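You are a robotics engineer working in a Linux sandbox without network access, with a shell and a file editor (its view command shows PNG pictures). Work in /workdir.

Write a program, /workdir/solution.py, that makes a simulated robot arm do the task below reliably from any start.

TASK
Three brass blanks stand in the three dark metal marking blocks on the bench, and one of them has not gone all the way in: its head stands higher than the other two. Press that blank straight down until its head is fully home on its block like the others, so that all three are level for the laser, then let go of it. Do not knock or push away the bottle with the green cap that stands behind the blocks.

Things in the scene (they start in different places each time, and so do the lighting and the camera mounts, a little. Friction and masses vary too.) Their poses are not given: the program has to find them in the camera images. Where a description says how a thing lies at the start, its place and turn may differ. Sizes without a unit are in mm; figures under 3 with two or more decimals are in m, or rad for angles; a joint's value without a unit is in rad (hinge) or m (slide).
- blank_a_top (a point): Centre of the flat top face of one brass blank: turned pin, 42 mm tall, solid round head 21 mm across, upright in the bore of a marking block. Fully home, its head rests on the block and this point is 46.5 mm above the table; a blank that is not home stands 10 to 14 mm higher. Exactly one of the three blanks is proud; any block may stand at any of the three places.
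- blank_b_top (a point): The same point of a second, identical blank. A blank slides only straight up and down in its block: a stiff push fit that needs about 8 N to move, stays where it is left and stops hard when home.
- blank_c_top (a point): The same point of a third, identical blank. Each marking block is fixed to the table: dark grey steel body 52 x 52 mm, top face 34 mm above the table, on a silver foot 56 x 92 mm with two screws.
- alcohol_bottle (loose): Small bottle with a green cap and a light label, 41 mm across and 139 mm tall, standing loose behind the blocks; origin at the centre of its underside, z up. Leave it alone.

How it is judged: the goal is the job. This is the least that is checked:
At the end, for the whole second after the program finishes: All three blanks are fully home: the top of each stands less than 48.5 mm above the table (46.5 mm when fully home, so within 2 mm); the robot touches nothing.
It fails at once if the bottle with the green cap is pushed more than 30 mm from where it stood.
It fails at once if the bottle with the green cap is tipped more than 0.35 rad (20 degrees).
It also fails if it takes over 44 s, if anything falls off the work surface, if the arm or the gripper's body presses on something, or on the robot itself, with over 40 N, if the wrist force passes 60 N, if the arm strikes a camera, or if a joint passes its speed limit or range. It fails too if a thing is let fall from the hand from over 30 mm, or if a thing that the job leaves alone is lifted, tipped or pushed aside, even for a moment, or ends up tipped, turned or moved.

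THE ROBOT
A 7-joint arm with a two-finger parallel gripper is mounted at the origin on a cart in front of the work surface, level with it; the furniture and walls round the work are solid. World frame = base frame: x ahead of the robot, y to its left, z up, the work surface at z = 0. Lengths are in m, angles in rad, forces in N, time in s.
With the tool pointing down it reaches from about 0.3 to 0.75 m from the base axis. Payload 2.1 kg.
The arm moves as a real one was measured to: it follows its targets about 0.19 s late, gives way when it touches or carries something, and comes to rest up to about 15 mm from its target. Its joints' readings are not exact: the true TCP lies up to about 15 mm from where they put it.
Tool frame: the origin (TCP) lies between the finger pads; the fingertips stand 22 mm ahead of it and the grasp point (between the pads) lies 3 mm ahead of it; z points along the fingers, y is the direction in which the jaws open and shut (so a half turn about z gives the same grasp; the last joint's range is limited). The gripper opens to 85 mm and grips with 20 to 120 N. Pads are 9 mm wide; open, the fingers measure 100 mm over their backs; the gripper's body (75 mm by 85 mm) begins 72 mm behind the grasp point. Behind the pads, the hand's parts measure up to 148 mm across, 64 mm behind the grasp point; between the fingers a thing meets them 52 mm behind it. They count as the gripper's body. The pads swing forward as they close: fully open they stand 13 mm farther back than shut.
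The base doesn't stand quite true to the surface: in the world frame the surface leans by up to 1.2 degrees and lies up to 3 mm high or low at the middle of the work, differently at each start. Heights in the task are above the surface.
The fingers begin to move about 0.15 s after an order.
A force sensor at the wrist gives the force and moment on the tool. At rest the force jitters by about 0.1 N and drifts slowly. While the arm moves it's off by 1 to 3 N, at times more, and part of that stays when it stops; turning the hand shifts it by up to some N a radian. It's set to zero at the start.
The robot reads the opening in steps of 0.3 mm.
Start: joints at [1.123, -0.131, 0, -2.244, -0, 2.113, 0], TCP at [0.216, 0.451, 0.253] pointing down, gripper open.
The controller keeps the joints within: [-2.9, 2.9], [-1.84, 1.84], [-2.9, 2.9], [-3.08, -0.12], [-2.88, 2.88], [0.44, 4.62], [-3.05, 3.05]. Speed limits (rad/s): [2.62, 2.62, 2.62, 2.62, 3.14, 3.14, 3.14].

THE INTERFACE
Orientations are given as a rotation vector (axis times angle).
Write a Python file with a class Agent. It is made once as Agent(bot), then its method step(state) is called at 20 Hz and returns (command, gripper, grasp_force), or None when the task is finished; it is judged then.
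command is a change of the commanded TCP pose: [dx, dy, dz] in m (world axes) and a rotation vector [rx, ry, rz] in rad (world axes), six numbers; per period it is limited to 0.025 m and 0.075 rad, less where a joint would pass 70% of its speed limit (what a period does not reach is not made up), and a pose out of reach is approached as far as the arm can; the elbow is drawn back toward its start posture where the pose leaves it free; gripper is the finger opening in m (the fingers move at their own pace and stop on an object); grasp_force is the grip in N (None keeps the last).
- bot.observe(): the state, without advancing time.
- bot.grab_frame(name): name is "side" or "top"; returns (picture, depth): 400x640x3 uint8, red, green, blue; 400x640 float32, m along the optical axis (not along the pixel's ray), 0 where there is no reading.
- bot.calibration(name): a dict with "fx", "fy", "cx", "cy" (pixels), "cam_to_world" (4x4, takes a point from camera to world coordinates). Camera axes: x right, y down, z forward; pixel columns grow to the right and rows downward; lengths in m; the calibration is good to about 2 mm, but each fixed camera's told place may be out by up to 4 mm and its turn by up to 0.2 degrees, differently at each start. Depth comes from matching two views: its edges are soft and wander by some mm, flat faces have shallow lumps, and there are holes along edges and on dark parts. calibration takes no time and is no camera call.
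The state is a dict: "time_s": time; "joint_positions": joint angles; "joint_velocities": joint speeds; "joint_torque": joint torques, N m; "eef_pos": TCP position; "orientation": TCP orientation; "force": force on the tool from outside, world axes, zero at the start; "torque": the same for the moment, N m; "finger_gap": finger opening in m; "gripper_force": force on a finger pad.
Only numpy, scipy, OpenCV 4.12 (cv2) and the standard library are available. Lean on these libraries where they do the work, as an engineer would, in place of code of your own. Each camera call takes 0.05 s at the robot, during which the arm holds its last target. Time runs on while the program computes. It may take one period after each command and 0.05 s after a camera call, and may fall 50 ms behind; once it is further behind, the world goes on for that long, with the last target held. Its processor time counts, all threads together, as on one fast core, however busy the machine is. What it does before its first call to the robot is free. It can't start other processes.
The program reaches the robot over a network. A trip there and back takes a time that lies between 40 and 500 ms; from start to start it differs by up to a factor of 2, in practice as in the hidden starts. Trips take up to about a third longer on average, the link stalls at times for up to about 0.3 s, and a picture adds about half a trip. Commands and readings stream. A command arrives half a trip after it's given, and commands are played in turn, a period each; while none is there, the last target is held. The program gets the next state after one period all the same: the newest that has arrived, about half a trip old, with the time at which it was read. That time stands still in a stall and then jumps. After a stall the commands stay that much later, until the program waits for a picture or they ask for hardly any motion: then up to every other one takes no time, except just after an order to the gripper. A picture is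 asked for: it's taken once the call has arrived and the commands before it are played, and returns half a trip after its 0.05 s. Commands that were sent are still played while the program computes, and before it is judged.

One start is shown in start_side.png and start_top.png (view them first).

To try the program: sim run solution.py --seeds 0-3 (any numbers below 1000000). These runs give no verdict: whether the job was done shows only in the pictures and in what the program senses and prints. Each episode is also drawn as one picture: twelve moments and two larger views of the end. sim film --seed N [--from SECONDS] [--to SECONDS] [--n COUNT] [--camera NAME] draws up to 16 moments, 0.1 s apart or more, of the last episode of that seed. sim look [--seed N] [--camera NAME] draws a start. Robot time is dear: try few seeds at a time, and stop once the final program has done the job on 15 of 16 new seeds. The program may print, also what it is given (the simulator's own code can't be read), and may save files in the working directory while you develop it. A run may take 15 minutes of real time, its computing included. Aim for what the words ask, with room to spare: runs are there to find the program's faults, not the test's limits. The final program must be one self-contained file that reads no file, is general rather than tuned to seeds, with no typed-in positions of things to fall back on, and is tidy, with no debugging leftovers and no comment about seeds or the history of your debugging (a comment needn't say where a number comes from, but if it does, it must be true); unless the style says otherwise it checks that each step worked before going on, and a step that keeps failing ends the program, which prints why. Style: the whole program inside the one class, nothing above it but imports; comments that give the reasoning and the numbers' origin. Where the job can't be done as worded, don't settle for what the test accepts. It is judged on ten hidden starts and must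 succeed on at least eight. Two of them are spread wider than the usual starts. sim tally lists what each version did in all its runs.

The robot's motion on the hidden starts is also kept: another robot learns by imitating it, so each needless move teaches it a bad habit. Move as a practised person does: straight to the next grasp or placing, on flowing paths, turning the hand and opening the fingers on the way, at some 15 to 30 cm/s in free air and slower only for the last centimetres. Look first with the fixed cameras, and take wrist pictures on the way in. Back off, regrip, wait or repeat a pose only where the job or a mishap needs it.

View /workdir/start_side.png

View /workdir/start_top.png

```bash
cd /workdir; ls -la; sim --help; sim run --help; nproc
```

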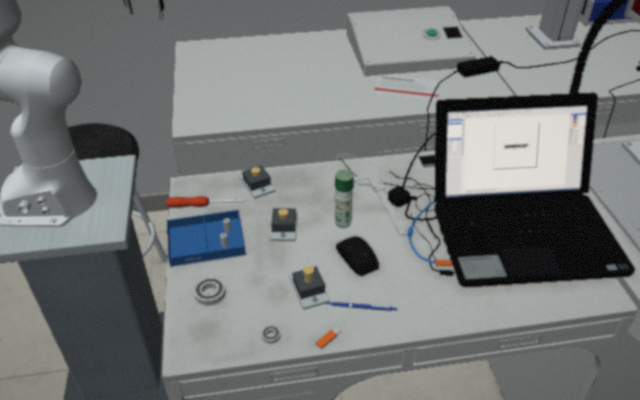

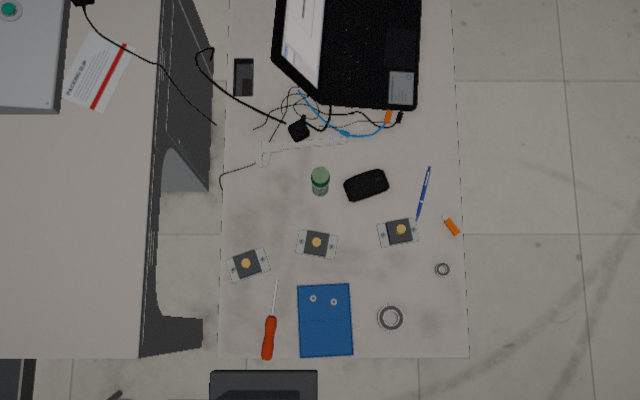

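```text
total 716
drwxr-xr-x  3 agent agent   4096 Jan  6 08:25 .
drwxr-xr-x 23 root  root    4096 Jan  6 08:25 ..
drwxr-xr-x  2 agent agent   4096 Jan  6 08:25 pics
-rw-r--r--  1 agent agent 381454 Jan  1  1970 start_side.png
-rw-r--r--  1 agent agent 333225 Jan  1  1970 start_top.png
usage: sim [-h] {run,look,film,tally} ...

positional arguments:
  {run,look,film,tally}

options:
  -h, --help            show this help message and exit
usage: sim run [-h] [--seeds SEEDS] [--film] program

positional arguments:
  program

options:
  -h, --help     show this help message and exit
  --seeds SEEDS
  --film
4
```

```bash
cd /workdir; mkdir -p dev; cat > dev/cap.py <<'E'
import numpy as np, pickle, time, os
class Agent:
    def __init__(s,bot):
        s.bot=bot
    def step(s,st):
        b=s.bot
        d={'st':st,'fr':[]}
        for i in range(3):
            d['fr'].append({n:b.grab_frame(n) for n in('top','side')})
            print(b.observe()['time_s'])
        d['cal']={n:b.calibration(n) for n in('top','side')}
        print(st,d['cal'])
        k=len([f for f in os.listdir('/workdir/dev') if f.startswith('cap_')])
        pickle.dump(d,open('/workdir/dev/cap_%d_%d.pkl'%(k,int(time.time()*1000)%100000),'wb'))
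        return None
E
sim run dev/cap.py --seeds 0-3; ls dev pics; sim look --help; sim film --help
```

```text
seed 0: ran (4.45 s)
  peaks (forces smoothed over 0.04 s; joint_speed as a share of its limit): {'wrist_N': 0.03, 'joint_speed': 0.0}
  printed:
    0.9167
    1.9333
    3.0
    {'time_s': 0.0, 'joint_positions': array([ 1.12299217e+00, -1.31457950e-01,  1.48681676e-05, -2.24459614e+00,
            6.23283551e-08,  2.11249707e+00,  1.47401334e-05]), 'joint_velocities': array([-0.00154739, -0.00117367, -0.00158249, -0.00032898,  0.00071381,
            0.00247601,  0.00032411]), 'joint_torque': array([ -0.15150326, -26.65662366,  -0.28538218,  23.127123  ,
             0.67749883,   2.37302027,   0.03855629]), 'eef_pos': array([0.21634356, 0.4504043 , 0.25306765]), 'orientation': array([ 2.65894044e+00,  1.67256823e+00, -8.50765830e-04]), 'force': array([0., 0., 0.]), 'torque': array([-0.00389599, -0.00252007, -0.00586019]), 'gripper_force': 0.0, 'finger_gap': 0.085536} {'top': {'fx': 588.4777310302976, 'fy': 588.4777310302976, 'cx': 319.3195731943195, 'cy': 198.1249270032267, 'cam_to_world': array([[-0.00280842, -0.97698189,  0.21330378,  0.31987412],
           [-0.99994765,  0.0048424 ,  0.00901375, -0.17854513],
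           [-0.00983918, -0.2132673 , -0.97694434,  1.35309998],
           [ 0.        ,  0.        ,  0.        ,  1.        ]])}, 'side': {'fx': 604.9810368698238, 'fy': 604.9810368698238, 'cx': 323.0315391376684, 'cy': 198.05500468489902, 'cam_to_world': array([[ 0.98151096, -0.1355874 ,  0.13510106,  0.40585137],
           [-0.19035613, -0.61764016,  0.76307613, -1.19032852],
           [-0.02001967, -0.77468489, -0.63203048,  0.89695238],
           [ 0.        ,  0.        ,  0.        ,  1.        ]])}}
seed 1: ran (4.64 s)
  peaks (forces smoothed over 0.04 s; joint_speed as a share of its limit): {'wrist_N': 0.04, 'joint_speed': 0.0}
  printed:
    0.95
    2.0833
    3.1417
    {'time_s': 0.0, 'joint_positions': array([ 1.12300169e+00, -1.31415787e-01,  1.82422618e-06, -2.24457392e+00,
            2.55103879e-06,  2.11252279e+00, -3.96357190e-06]), 'joint_velocities': array([-0.00137313, -0.00039702,  0.00159168,  0.00116146,  0.00075581,
            0.00138495,  0.00088081]), 'joint_torque': array([ -0.41002427, -26.15674543,  -0.57237692,  23.28651953,
             0.69384363,   2.41741365,   0.03760387]), 'eef_pos': array([0.21635005, 0.4504153 , 0.25305905]), 'orientation': array([ 2.65893409e+00,  1.67259024e+00, -8.46290179e-04]), 'force': array([0., 0., 0.]), 'torque': array([ 0.0057829 , -0.013231  ,  0.00391453]), 'gripper_force': 0.0, 'finger_gap': 0.085536} {'top': {'fx': 588.4777310302976, 'fy': 588.4777310302976, 'cx': 319.3195731943195, 'cy': 198.1249270032267, 'cam_to_world': array([[-0.01896129, -0.98470193,  0.1732125 ,  0.34400221],
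           [-0.99980266,  0.01764754, -0.00912168, -0.17345144],
           [ 0.00592536, -0.17335128, -0.98484223,  1.35144458],
           [ 0.        ,  0.        ,  0.        ,  1.        ]])}, 'side': {'fx': 604.9810368698238, 'fy': 604.9810368698238, 'cx': 323.0315391376684, 'cy': 198.05500468489902, 'cam_to_world': array([[ 0.98529148, -0.13074793,  0.11002583,  0.4384809 ],
           [-0.16912376, -0.6539937 ,  0.73735296, -1.17406226],
           [-0.02445117, -0.74511557, -0.666487  ,  0.93194239],
           [ 0.        ,  0.        ,  0.        ,  1.        ]])}}
seed 2: ran (4.01 s)
  peaks (forces smoothed over 0.04 s; joint_speed as a share of its limit): {'wrist_N': 0.03, 'joint_speed': 0.0}
  printed:
    0.75
    1.7083
    2.5833
    {'time_s': 0.0, 'joint_positions': array([ 1.12301433e+00, -1.31455505e-01,  7.87123919e-06, -2.24460361e+00,
           -7.58333287e-06,  2.11253046e+00,  2.26945989e-06]), 'joint_velocities': array([ 0.00102233,  0.00061419,  0.00105315, -0.00130217,  0.00074574,
            0.00046317,  0.00027101]), 'joint_torque': array([-8.77653954e-02, -2.67654255e+01, -2.28918215e-01,  2.30932068e+01,
            6.81265208e-01,  2.36506639e+00,  2.18145551e-02]), 'eef_pos': array([0.21634057, 0.45041242, 0.25306593]), 'orientation': array([ 2.65892054e+00,  1.67261441e+00, -8.14842879e-04]), 'force': array([0., 0., 0.]), 'torque': array([ 0.0014564 ,  0.00759815, -0.00413824]), 'gripper_force': 0.0, 'finger_gap': 0.085536} {'top': {'fx': 588.4777310302976, 'fy': 588.4777310302976, 'cx': 319.3195731943195, 'cy': 198.1249270032267, 'cam_to_world': array([[-0.02418687, -0.97718795,  0.21099454,  0.30134194],
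           [-0.9994798 ,  0.02814058,  0.01575562, -0.20055085],
           [-0.02133371, -0.2105037 , -0.97736025,  1.3722189 ],
           [ 0.        ,  0.        ,  0.        ,  1.        ]])}, 'side': {'fx': 604.9810368698238, 'fy': 604.9810368698238, 'cx': 323.0315391376684, 'cy': 198.05500468489902, 'cam_to_world': array([[ 0.98381516, -0.12133994,  0.1318497 ,  0.42436961],
           [-0.17871244, -0.61097329,  0.7712156 , -1.1940696 ],
           [-0.01302261, -0.78229679, -0.62276974,  0.90792973],
           [ 0.        ,  0.        ,  0.        ,  1.        ]])}}
seed 3: ran (4.24 s)
  peaks (forces smoothed over 0.04 s; joint_speed as a share of its limit): {'wrist_N': 0.06, 'joint_speed': 0.0}
  printed:
    0.8583
    1.8083
    2.7833
    {'time_s': 0.0, 'joint_positions': array([ 1.12299305e+00, -1.31453814e-01, -1.03698936e-05, -2.24460216e+00,
            1.54966278e-05,  2.11251679e+00,  5.47043133e-06]), 'joint_velocities': array([ 1.97683150e-04,  7.91582785e-04, -3.10211899e-04, -7.99547739e-04,
            1.16059938e-05, -1.00816045e-03,  1.38379459e-04]), 'joint_torque': array([  0.41198814, -26.7500208 ,   0.32036382,  23.07953812,
             0.69077043,   2.37375014,   0.04090714]), 'eef_pos': array([0.2163527 , 0.4504029 , 0.25306455]), 'orientation': array([ 2.65897570e+00,  1.67254804e+00, -8.51884577e-04]), 'force': array([0., 0., 0.]), 'torque': array([-0.00384877, -0.00535048, -0.00818182]), 'gripper_force': 0.0, 'finger_gap': 0.085536} {'top': {'fx': 588.4777310302976, 'fy': 588.4777310302976, 'cx': 319.3195731943195, 'cy': 198.1249270032267, 'cam_to_world': array([[-0.01215611, -0.97635861,  0.21581495,  0.29455008],
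           [-0.99984961,  0.01453851,  0.00945495, -0.18990965],
           [-0.01236905, -0.21566756, -0.9763885 ,  1.36128835],
           [ 0.        ,  0.        ,  0.        ,  1.        ]])}, 'side': {'fx': 604.9810368698238, 'fy': 604.9810368698238, 'cx': 323.0315391376684, 'cy': 198.05500468489902, 'cam_to_world': array([[ 0.98503885, -0.07614294,  0.15459855,  0.38707153],
           [-0.167532  , -0.63336709,  0.75549928, -1.18997436],
           [ 0.0403917 , -0.77009634, -0.63664757,  0.90740534],
           [ 0.        ,  0.        ,  0.        ,  1.        ]])}}
4 run
dev:
cap.py
cap_0_52803.pkl
cap_1_53009.pkl
cap_2_53077.pkl
cap_3_53183.pkl

pics:
usage: sim look [-h] [--seed SEED] [--camera CAMERA]

options:
  -h, --help       show this help message and exit
  --seed SEED
  --camera CAMERA
usage: sim film [-h] [--seed SEED] [--from START] [--to STOP] [--n N]
                [--camera CAMERA]

options:
  -h, --help       show this help message and exit
  --seed SEED
  --from START
  --to STOP
  --n N
  --camera CAMERA
```

```bash
cd /workdir; cat > dev/v.py <<'E'
import pickle,glob,numpy as np,cv2
rows=[]
for f in sorted(glob.glob('dev/cap_*.pkl')):
    d=pickle.load(open(f,'rb'));row=[]
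    for n in('top','side'):
        c=d['cal'][n];T=c['cam_to_world'];im,D=d['fr'][0][n]
        v,u=np.mgrid[:400,:640]
        P=np.stack([(u-c['cx'])/c['fx']*D,(v-c['cy'])/c['fy']*D,D],-1)@T[:3,:3].T+T[:3,3]
        z=cv2.applyColorMap(np.clip((P[...,2]+.01)/.08*255,0,255).astype('u1'),cv2.COLORMAP_JET);z[D==0]=0
        sl=(slice(150,310),slice(200,450)) if n=='top' else (slice(150,340),slice(190,400))
        row+=[cv2.resize(x[sl],(500,380),interpolation=cv2.INTER_NEAREST) for x in(im[...,::-1],z)]
        D2=d['fr'][1][n][1];m=(D>0)&(D2>0);print(n,np.median(abs(D-D2)[sl][m[sl]]))
    rows.append(np.hstack(row))
cv2.imwrite('dev/v.png',np.vstack(rows))
E
python3 dev/v.py
```

View /workdir/dev/v.png

```text
top 0.0033277273
side 0.0035336018
top 0.0034519434
side 0.0034207106
top 0.0033985376
side 0.0034804344
top 0.0032536983
side 0.003178835
```

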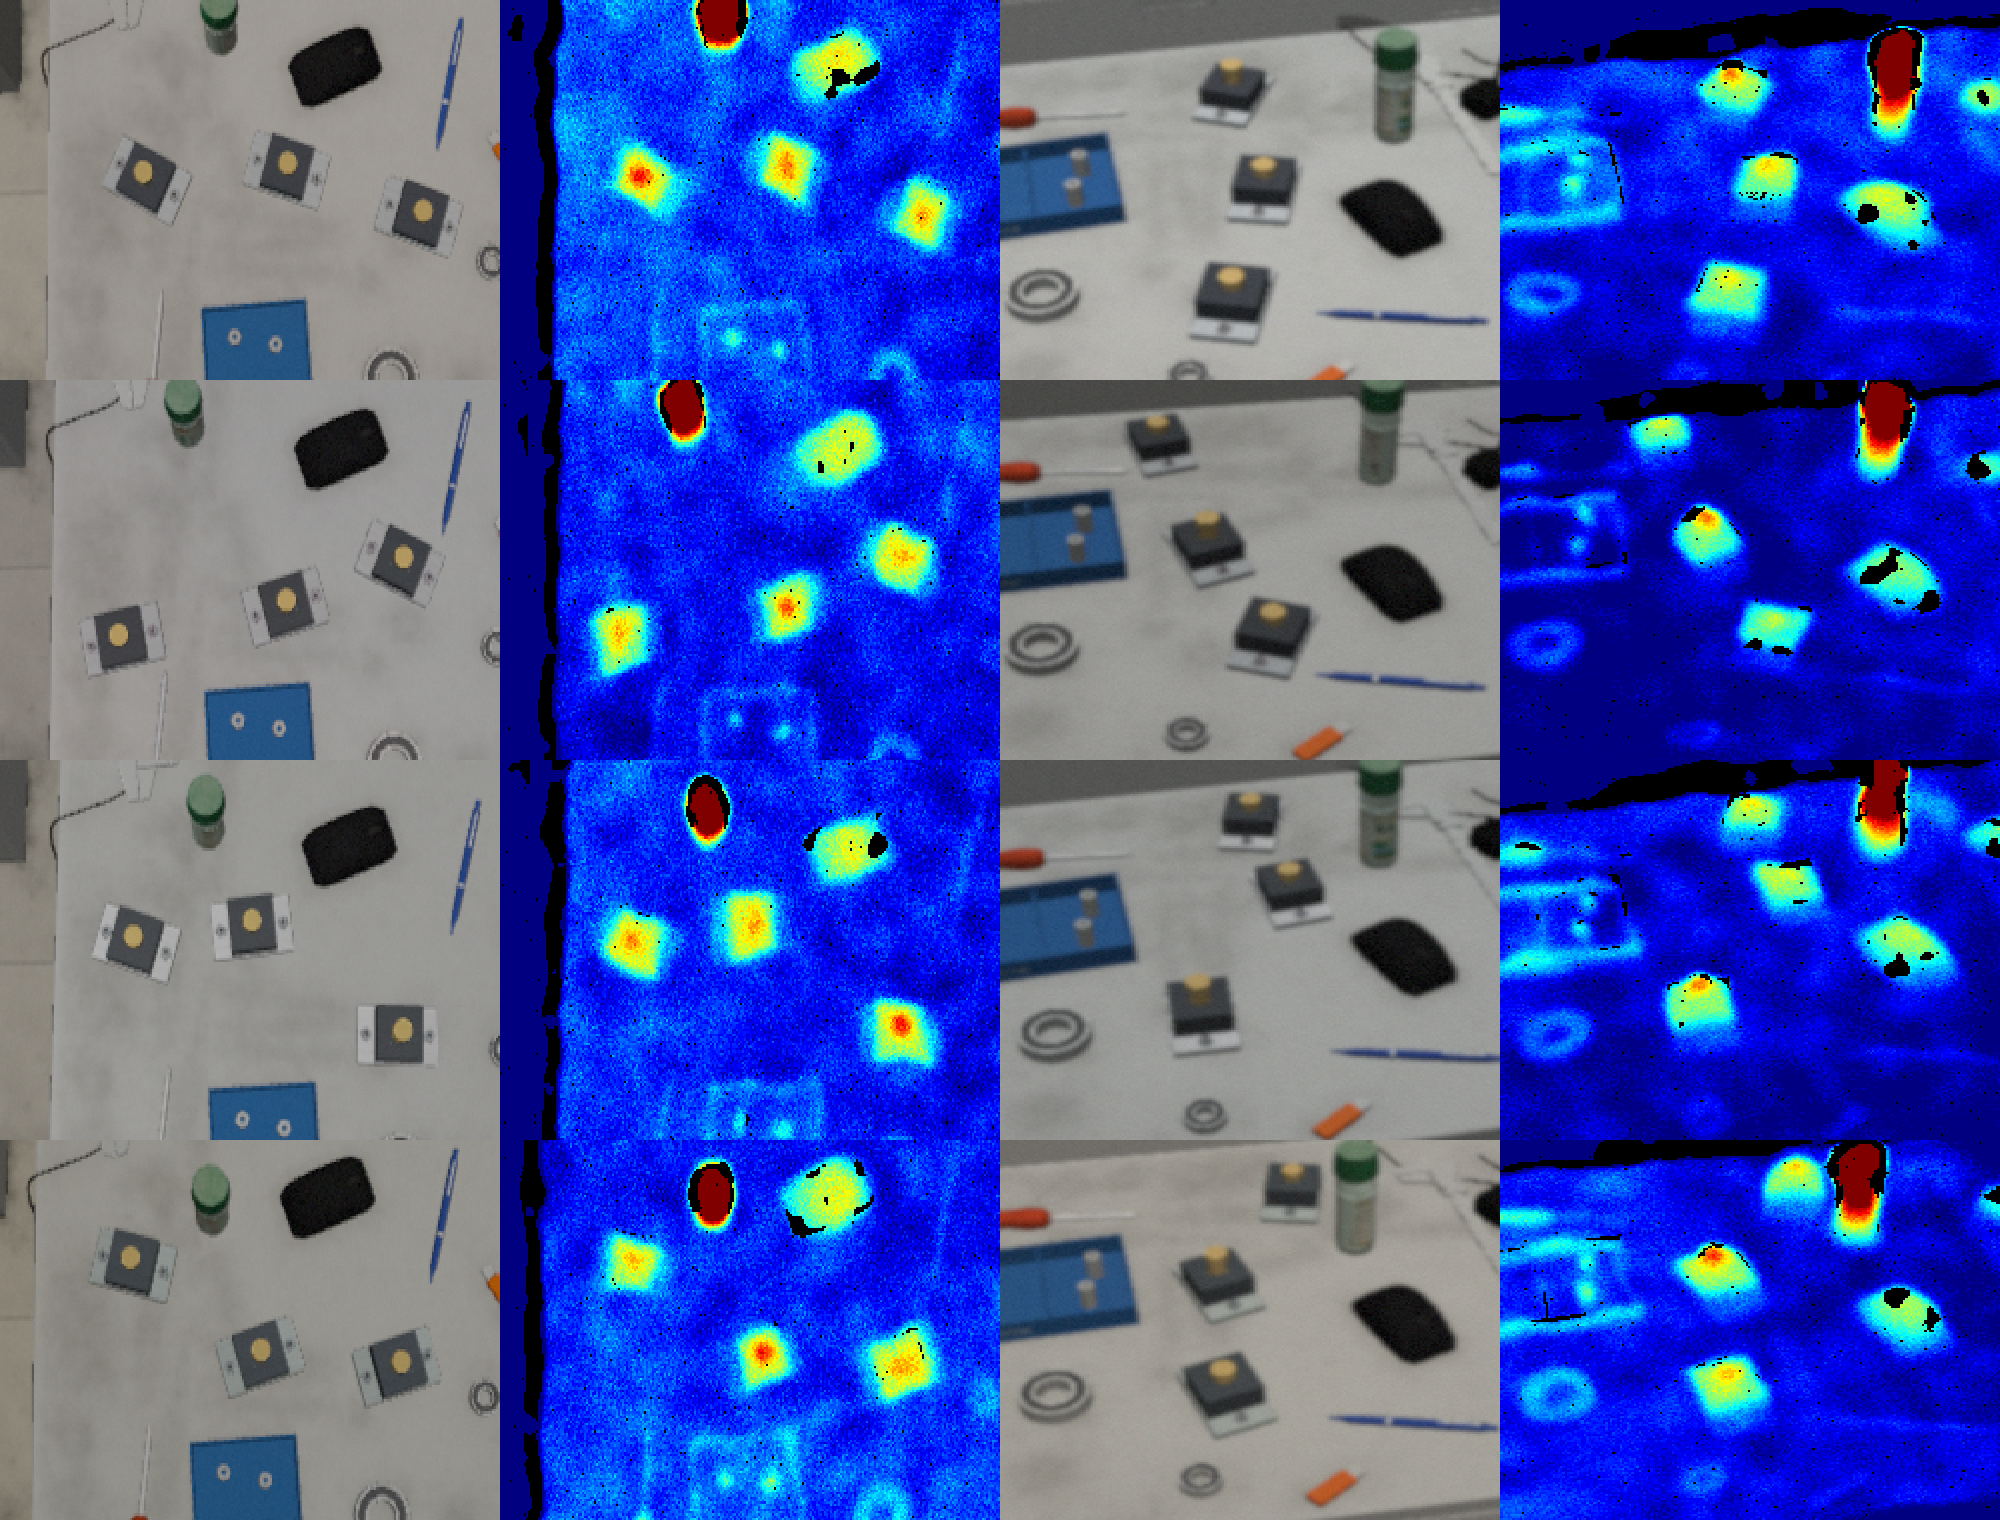

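```bash
cd /workdir; cat > dev/p.py <<'E'
import pickle,glob,numpy as np,cv2
np.set_printoptions(precision=4,suppress=True,linewidth=160)
def cloud(c,D):
    T=c['cam_to_world'];v,u=np.mgrid[:400,:640]
    return np.stack([(u-c['cx'])/c['fx']*D,(v-c['cy'])/c['fy']*D,D],-1)@T[:3,:3].T+T[:3,3]
def proj(c,P):
    T=c['cam_to_world'];q=(np.asarray(P)-T[:3,3])@T[:3,:3]
    return np.stack([q[...,0]/q[...,2]*c['fx']+c['cx'],q[...,1]/q[...,2]*c['fy']+c['cy']],-1)
if __name__=='__main__':
  rows=[]
  for f in sorted(glob.glob('dev/cap_*.pkl')):
    d=pickle.load(open(f,'rb'));row=[]
    for n in('top','side'):
        c=d['cal'][n];im,D=d['fr'][0][n];P=cloud(c,D)
        h=cv2.cvtColor(im,cv2.COLOR_RGB2HSV)
        m=cv2.inRange(h,(13,70,70),(30,255,255))
        k,l,s,ce=cv2.connectedComponentsWithStats(m)
        for i in range(1,k):
            if s[i,4]<15: continue
            mm=(l==i)&(D>0)
            if not mm.any(): continue
            p=np.median(P[mm],0)
            print(f[4:9],n,s[i],np.median(h[l==i],0),p)
            if .02<p[2]<.08 and .3<p[0]<.8 and abs(p[1])<.35:
                u,v=ce[i].astype(int);row.append(cv2.resize(im[v-20:v+20,u-20:u+20,::-1],(240,240),interpolation=cv2.INTER_NEAREST))
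    rows.append(np.hstack(row[:6]))
  cv2.imwrite('dev/v.png',np.vstack(rows))
E
python3 dev/p.py
```

View /workdir/dev/v.png

```text
cap_0 top [384 101   7  14  59] [ 14. 243. 165.] [ 0.8168 -0.3497  0.0119]
cap_0 top [447 209  14  16 103] [ 14. 244. 177.] [ 0.5417 -0.4921  0.0082]
cap_0 top [339 213  10  10  76] [ 21.  120.  168.5] [ 0.5397 -0.2332  0.0458]
cap_0 top [267 217  10  11  78] [ 21.  119.  168.5] [ 0.534  -0.0682  0.0513]
cap_0 top [406 234  11  10  78] [ 21. 120. 168.] [ 0.4897 -0.385   0.0422]
cap_0 side [282 179   9  13  83] [ 20. 104. 122.] [ 0.5302 -0.0725  0.0455]
cap_0 side [295 228  11  11  86] [ 20. 107. 161.] [ 0.5381 -0.2282  0.0383]
cap_0 side [281 283  12  13 112] [ 20.  109.  164.5] [ 0.4883 -0.3808  0.0355]
cap_1 top [388 103   7  12  54] [ 13. 235. 155.] [ 0.8104 -0.3528  0.0173]
cap_1 top [450 211  14  16  95] [ 14. 236. 171.] [ 0.54   -0.4971  0.0075]
cap_1 top [397 219  10  10  78] [ 20. 115. 176.] [ 0.5228 -0.3623  0.0421]
cap_1 top [338 237  10  11  81] [ 20. 115. 177.] [ 0.4834 -0.2289  0.0442]
cap_1 top [254 252  10  10  79] [ 20. 116. 176.] [ 0.4531 -0.04    0.042 ]
cap_1 side [251 168  10   9  65] [ 20. 107. 130.] [ 0.4561 -0.0374  0.0316]
cap_1 side [272 216  10  13  96] [ 20.  108.5 121.5] [ 0.4849 -0.2286  0.0409]
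cap_1 side [299 261  11  12 103] [ 20. 108. 141.] [ 0.5266 -0.3537  0.0271]
cap_2 top [393 109   7  13  57] [ 14. 234. 157.] [ 0.8171 -0.3515  0.0097]
cap_2 top [321 212  10  10  77] [ 21. 111. 172.] [ 0.5624 -0.1792  0.0435]
cap_2 top [262 219  10  10  78] [ 21. 111. 176.] [ 0.5473 -0.0464  0.0442]
cap_2 top [455 220  14  17 103] [ 14. 233. 170.] [ 0.5423 -0.4956  0.0035]
cap_2 top [396 258  10  11  88] [ 21.  112.  168.5] [ 0.4559 -0.3457  0.0489]
cap_2 side [290 167  10   9  67] [ 20. 103. 132.] [ 0.5433 -0.0392  0.037 ]
cap_2 side [306 201  10  10  82] [ 20.  105.  132.5] [ 0.5565 -0.1744  0.0354]
cap_2 side [267 257  12  15 127] [ 20. 106. 122.] [ 0.4519 -0.3409  0.0387]
cap_3 top [381  96   8  13  58] [ 14.  244.5 157. ] [ 0.8103 -0.3462  0.0092]
cap_3 top [260 194  10  10  73] [ 21. 115. 161.] [ 0.5744 -0.0628  0.0411]
cap_3 top [444 207  15  16 104] [ 14. 246. 169.] [ 0.5375 -0.4891  0.0071]
cap_3 top [326 233   9  11  77] [ 21. 116. 161.] [ 0.4828 -0.2073  0.0509]
cap_3 top [396 238  10  10  77] [ 21. 116. 160.] [ 0.4694 -0.3637  0.044 ]
cap_3 side [308 162   9   9  72] [ 20. 113. 139.] [ 0.5799 -0.067   0.0366]
cap_3 side [275 203  11  15 116] [ 19. 110. 124.] [ 0.4879 -0.2141  0.0444]
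cap_3 side [278 260  11  12 113] [ 20. 115. 145.] [ 0.4751 -0.3694  0.0391]
Traceback (most recent call last):
  File "/workdir/dev/p.py", line 27, in <module>
    cv2.imwrite('dev/v.png',np.vstack(rows))
                            ~~~~~~~~~^^^^^^
ValueError: all the input array dimensions except for the concatenation axis must match exactly, but along dimension 1, the array at index 0 has size 960 and the array at index 2 has size 1440
```

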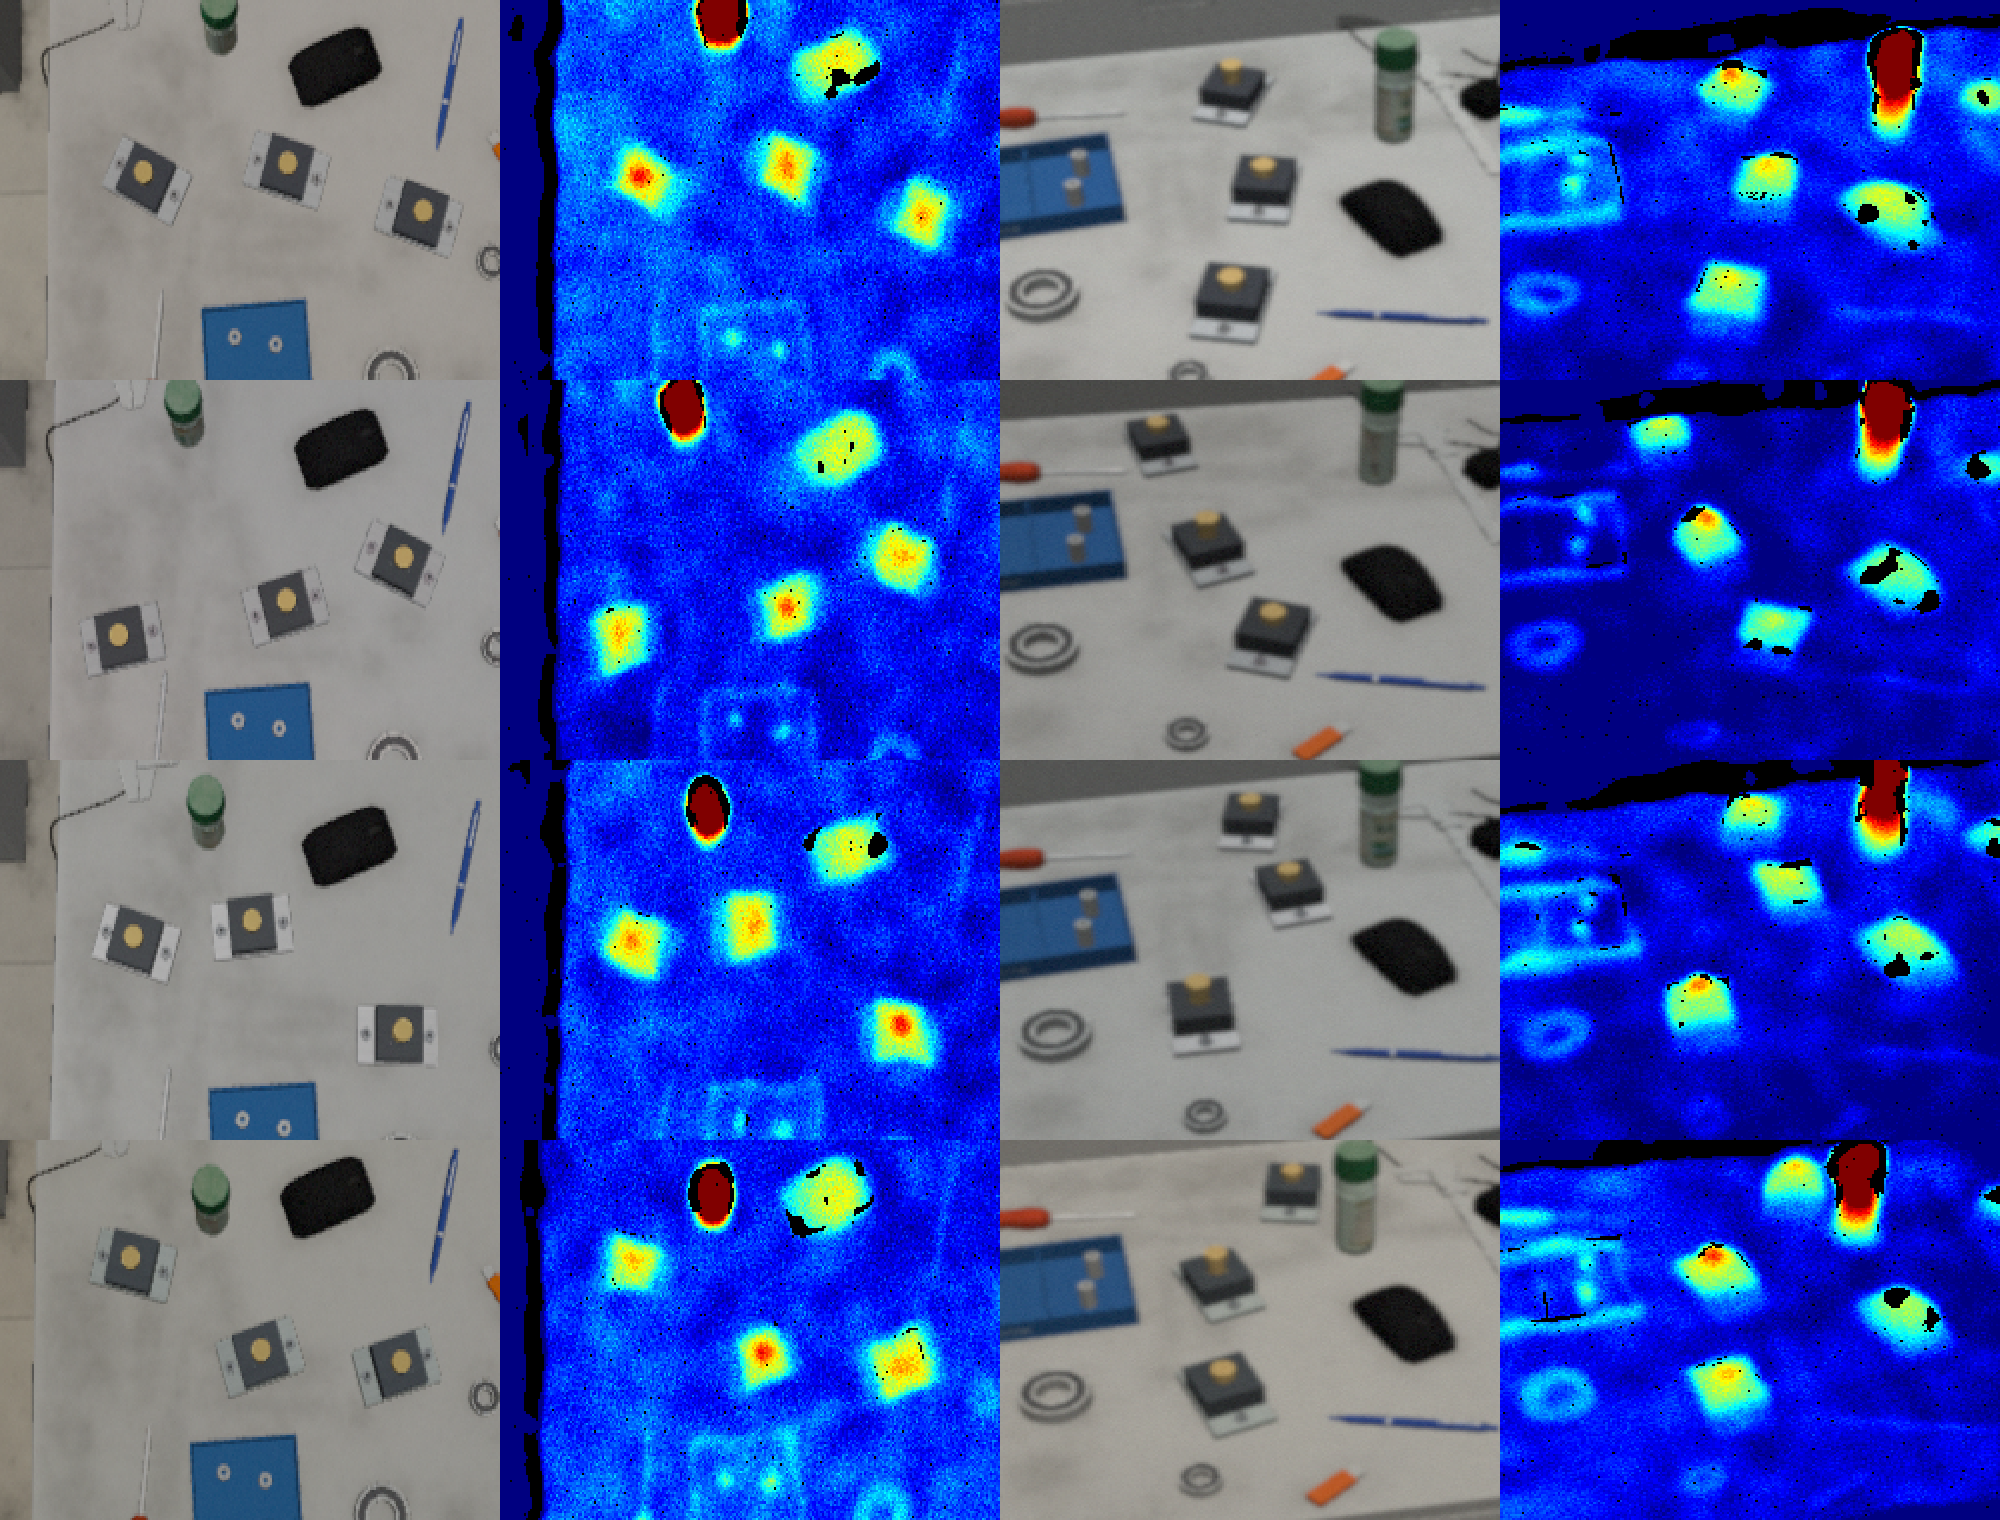

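```bash
cd /workdir; cat > dev/ex.py <<'E'
import numpy as np, pickle, time, os, cv2
from scipy.spatial.transform import Rotation as R
np.set_printoptions(precision=4,suppress=True,linewidth=160)
def cloud(c,D):
    T=c['cam_to_world'];v,u=np.mgrid[:400,:640]
    return np.stack([(u-c['cx'])/c['fx']*D,(v-c['cy'])/c['fy']*D,D],-1)@T[:3,:3].T+T[:3,3]
class Agent:
    def __init__(s,bot):
        s.bot=bot;s.g=s.run();s.log=[];s.fr=[]
    def step(s,st):
        s.st=st
        r=next(s.g,None)
        s.log.append((st,s.p.copy()))
        if r is None: pickle.dump(dict(log=s.log,fr=s.fr,cal=s.cal,tgt=s.tgt),open('/workdir/dev/ex_%d.pkl'%(time.time()*100),'wb'))
        return r
    def snap(s):
        s.fr.append(({n:s.bot.grab_frame(n) for n in('top','side')},s.bot.observe(),s.p.copy()))
    def move(s,p,rot,T):
        p0=s.p.copy();rv=(rot*s.R.inv()).as_rotvec();n=int(T*20);a0=0
        for i in range(1,n+1):
            t=i/n;a=t*t*(3-2*t);d=(p-p0)*(a-a0);s.p=s.p+d
            yield np.r_[d,rv*(a-a0)],0.,60
            a0=a
        s.R=rot
    def wait(s,T):
        for i in range(int(T*20)): yield np.zeros(6),0.,60
    def run(s):
        s.p=s.st['eef_pos'].copy();s.R=R.from_rotvec(s.st['orientation'])
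        s.cal={n:s.bot.calibration(n) for n in('top','side')}
        s.snap();im,D=s.fr[0][0]['top'];P=cloud(s.cal['top'],D)
        m=cv2.inRange(cv2.cvtColor(im,cv2.COLOR_RGB2HSV),(17,70,70),(30,190,255))
        k,l,st,ce=cv2.connectedComponentsWithStats(m)
        c=[np.median(P[l==i],0) for i in range(1,k) if 50<st[i,4]<120]
        s.tgt=t=max(c,key=lambda p:p[2]);print(np.array(c))
        rot=R.from_rotvec([np.pi,0,0])
        yield from s.move(np.r_[t[:2],.2],rot,3.5)
        yield from s.wait(1);s.snap()
        yield from s.move(np.r_[t[:2],.115],rot,1)
        yield from s.wait(1);s.snap()
        f0=s.st['force'].copy()
        while s.p[2]>.02 and s.st['force'][2]-f0[2]<20:
            s.p[2]-=.00075
            yield np.array([0,0,-.00075,0,0,0]),0.,60
        yield from s.wait(1);s.snap()
        yield from s.move(np.r_[t[:2],.13],rot,1)
        yield from s.wait(1);s.snap()
E
sim run dev/ex.py --seeds 0-2; ls pics dev
```

```text
seed 0: ran (21.49 s)
  peaks (forces smoothed over 0.04 s; joint_speed as a share of its limit): {'wrist_N': 26.73, 'joint_speed': 0.26}
  printed:
    [[ 0.5624 -0.1792  0.0435]
     [ 0.5473 -0.0464  0.0442]
     [ 0.4559 -0.3457  0.0489]]
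seed 1: ran (21.7 s)
  peaks (forces smoothed over 0.04 s; joint_speed as a share of its limit): {'wrist_N': 28.57, 'joint_speed': 0.2}
  printed:
    [[ 0.5744 -0.0628  0.0411]
     [ 0.4828 -0.2073  0.0509]
     [ 0.4694 -0.3637  0.044 ]]
seed 2: ran (20.69 s)
  peaks (forces smoothed over 0.04 s; joint_speed as a share of its limit): {'wrist_N': 27.88, 'joint_speed': 0.15}
  printed:
    [[ 0.5397 -0.2332  0.0458]
     [ 0.534  -0.0682  0.0513]
     [ 0.4895 -0.3848  0.0424]]
seed 0 drawn, picture: /workdir/pics/film_7_0.png
seed 1 drawn, picture: /workdir/pics/film_7_1.png
seed 2 drawn, picture: /workdir/pics/film_7_2.png
3 run
dev:
cap.py
cap_0_52803.pkl
cap_1_53009.pkl
cap_2_53077.pkl
cap_3_53183.pkl
ex.py
ex_179922402416.pkl
ex_179922402426.pkl
ex_179922402431.pkl
p.py
v.png
v.py

pics:
film_7_0.png
film_7_1.png
film_7_2.png
```

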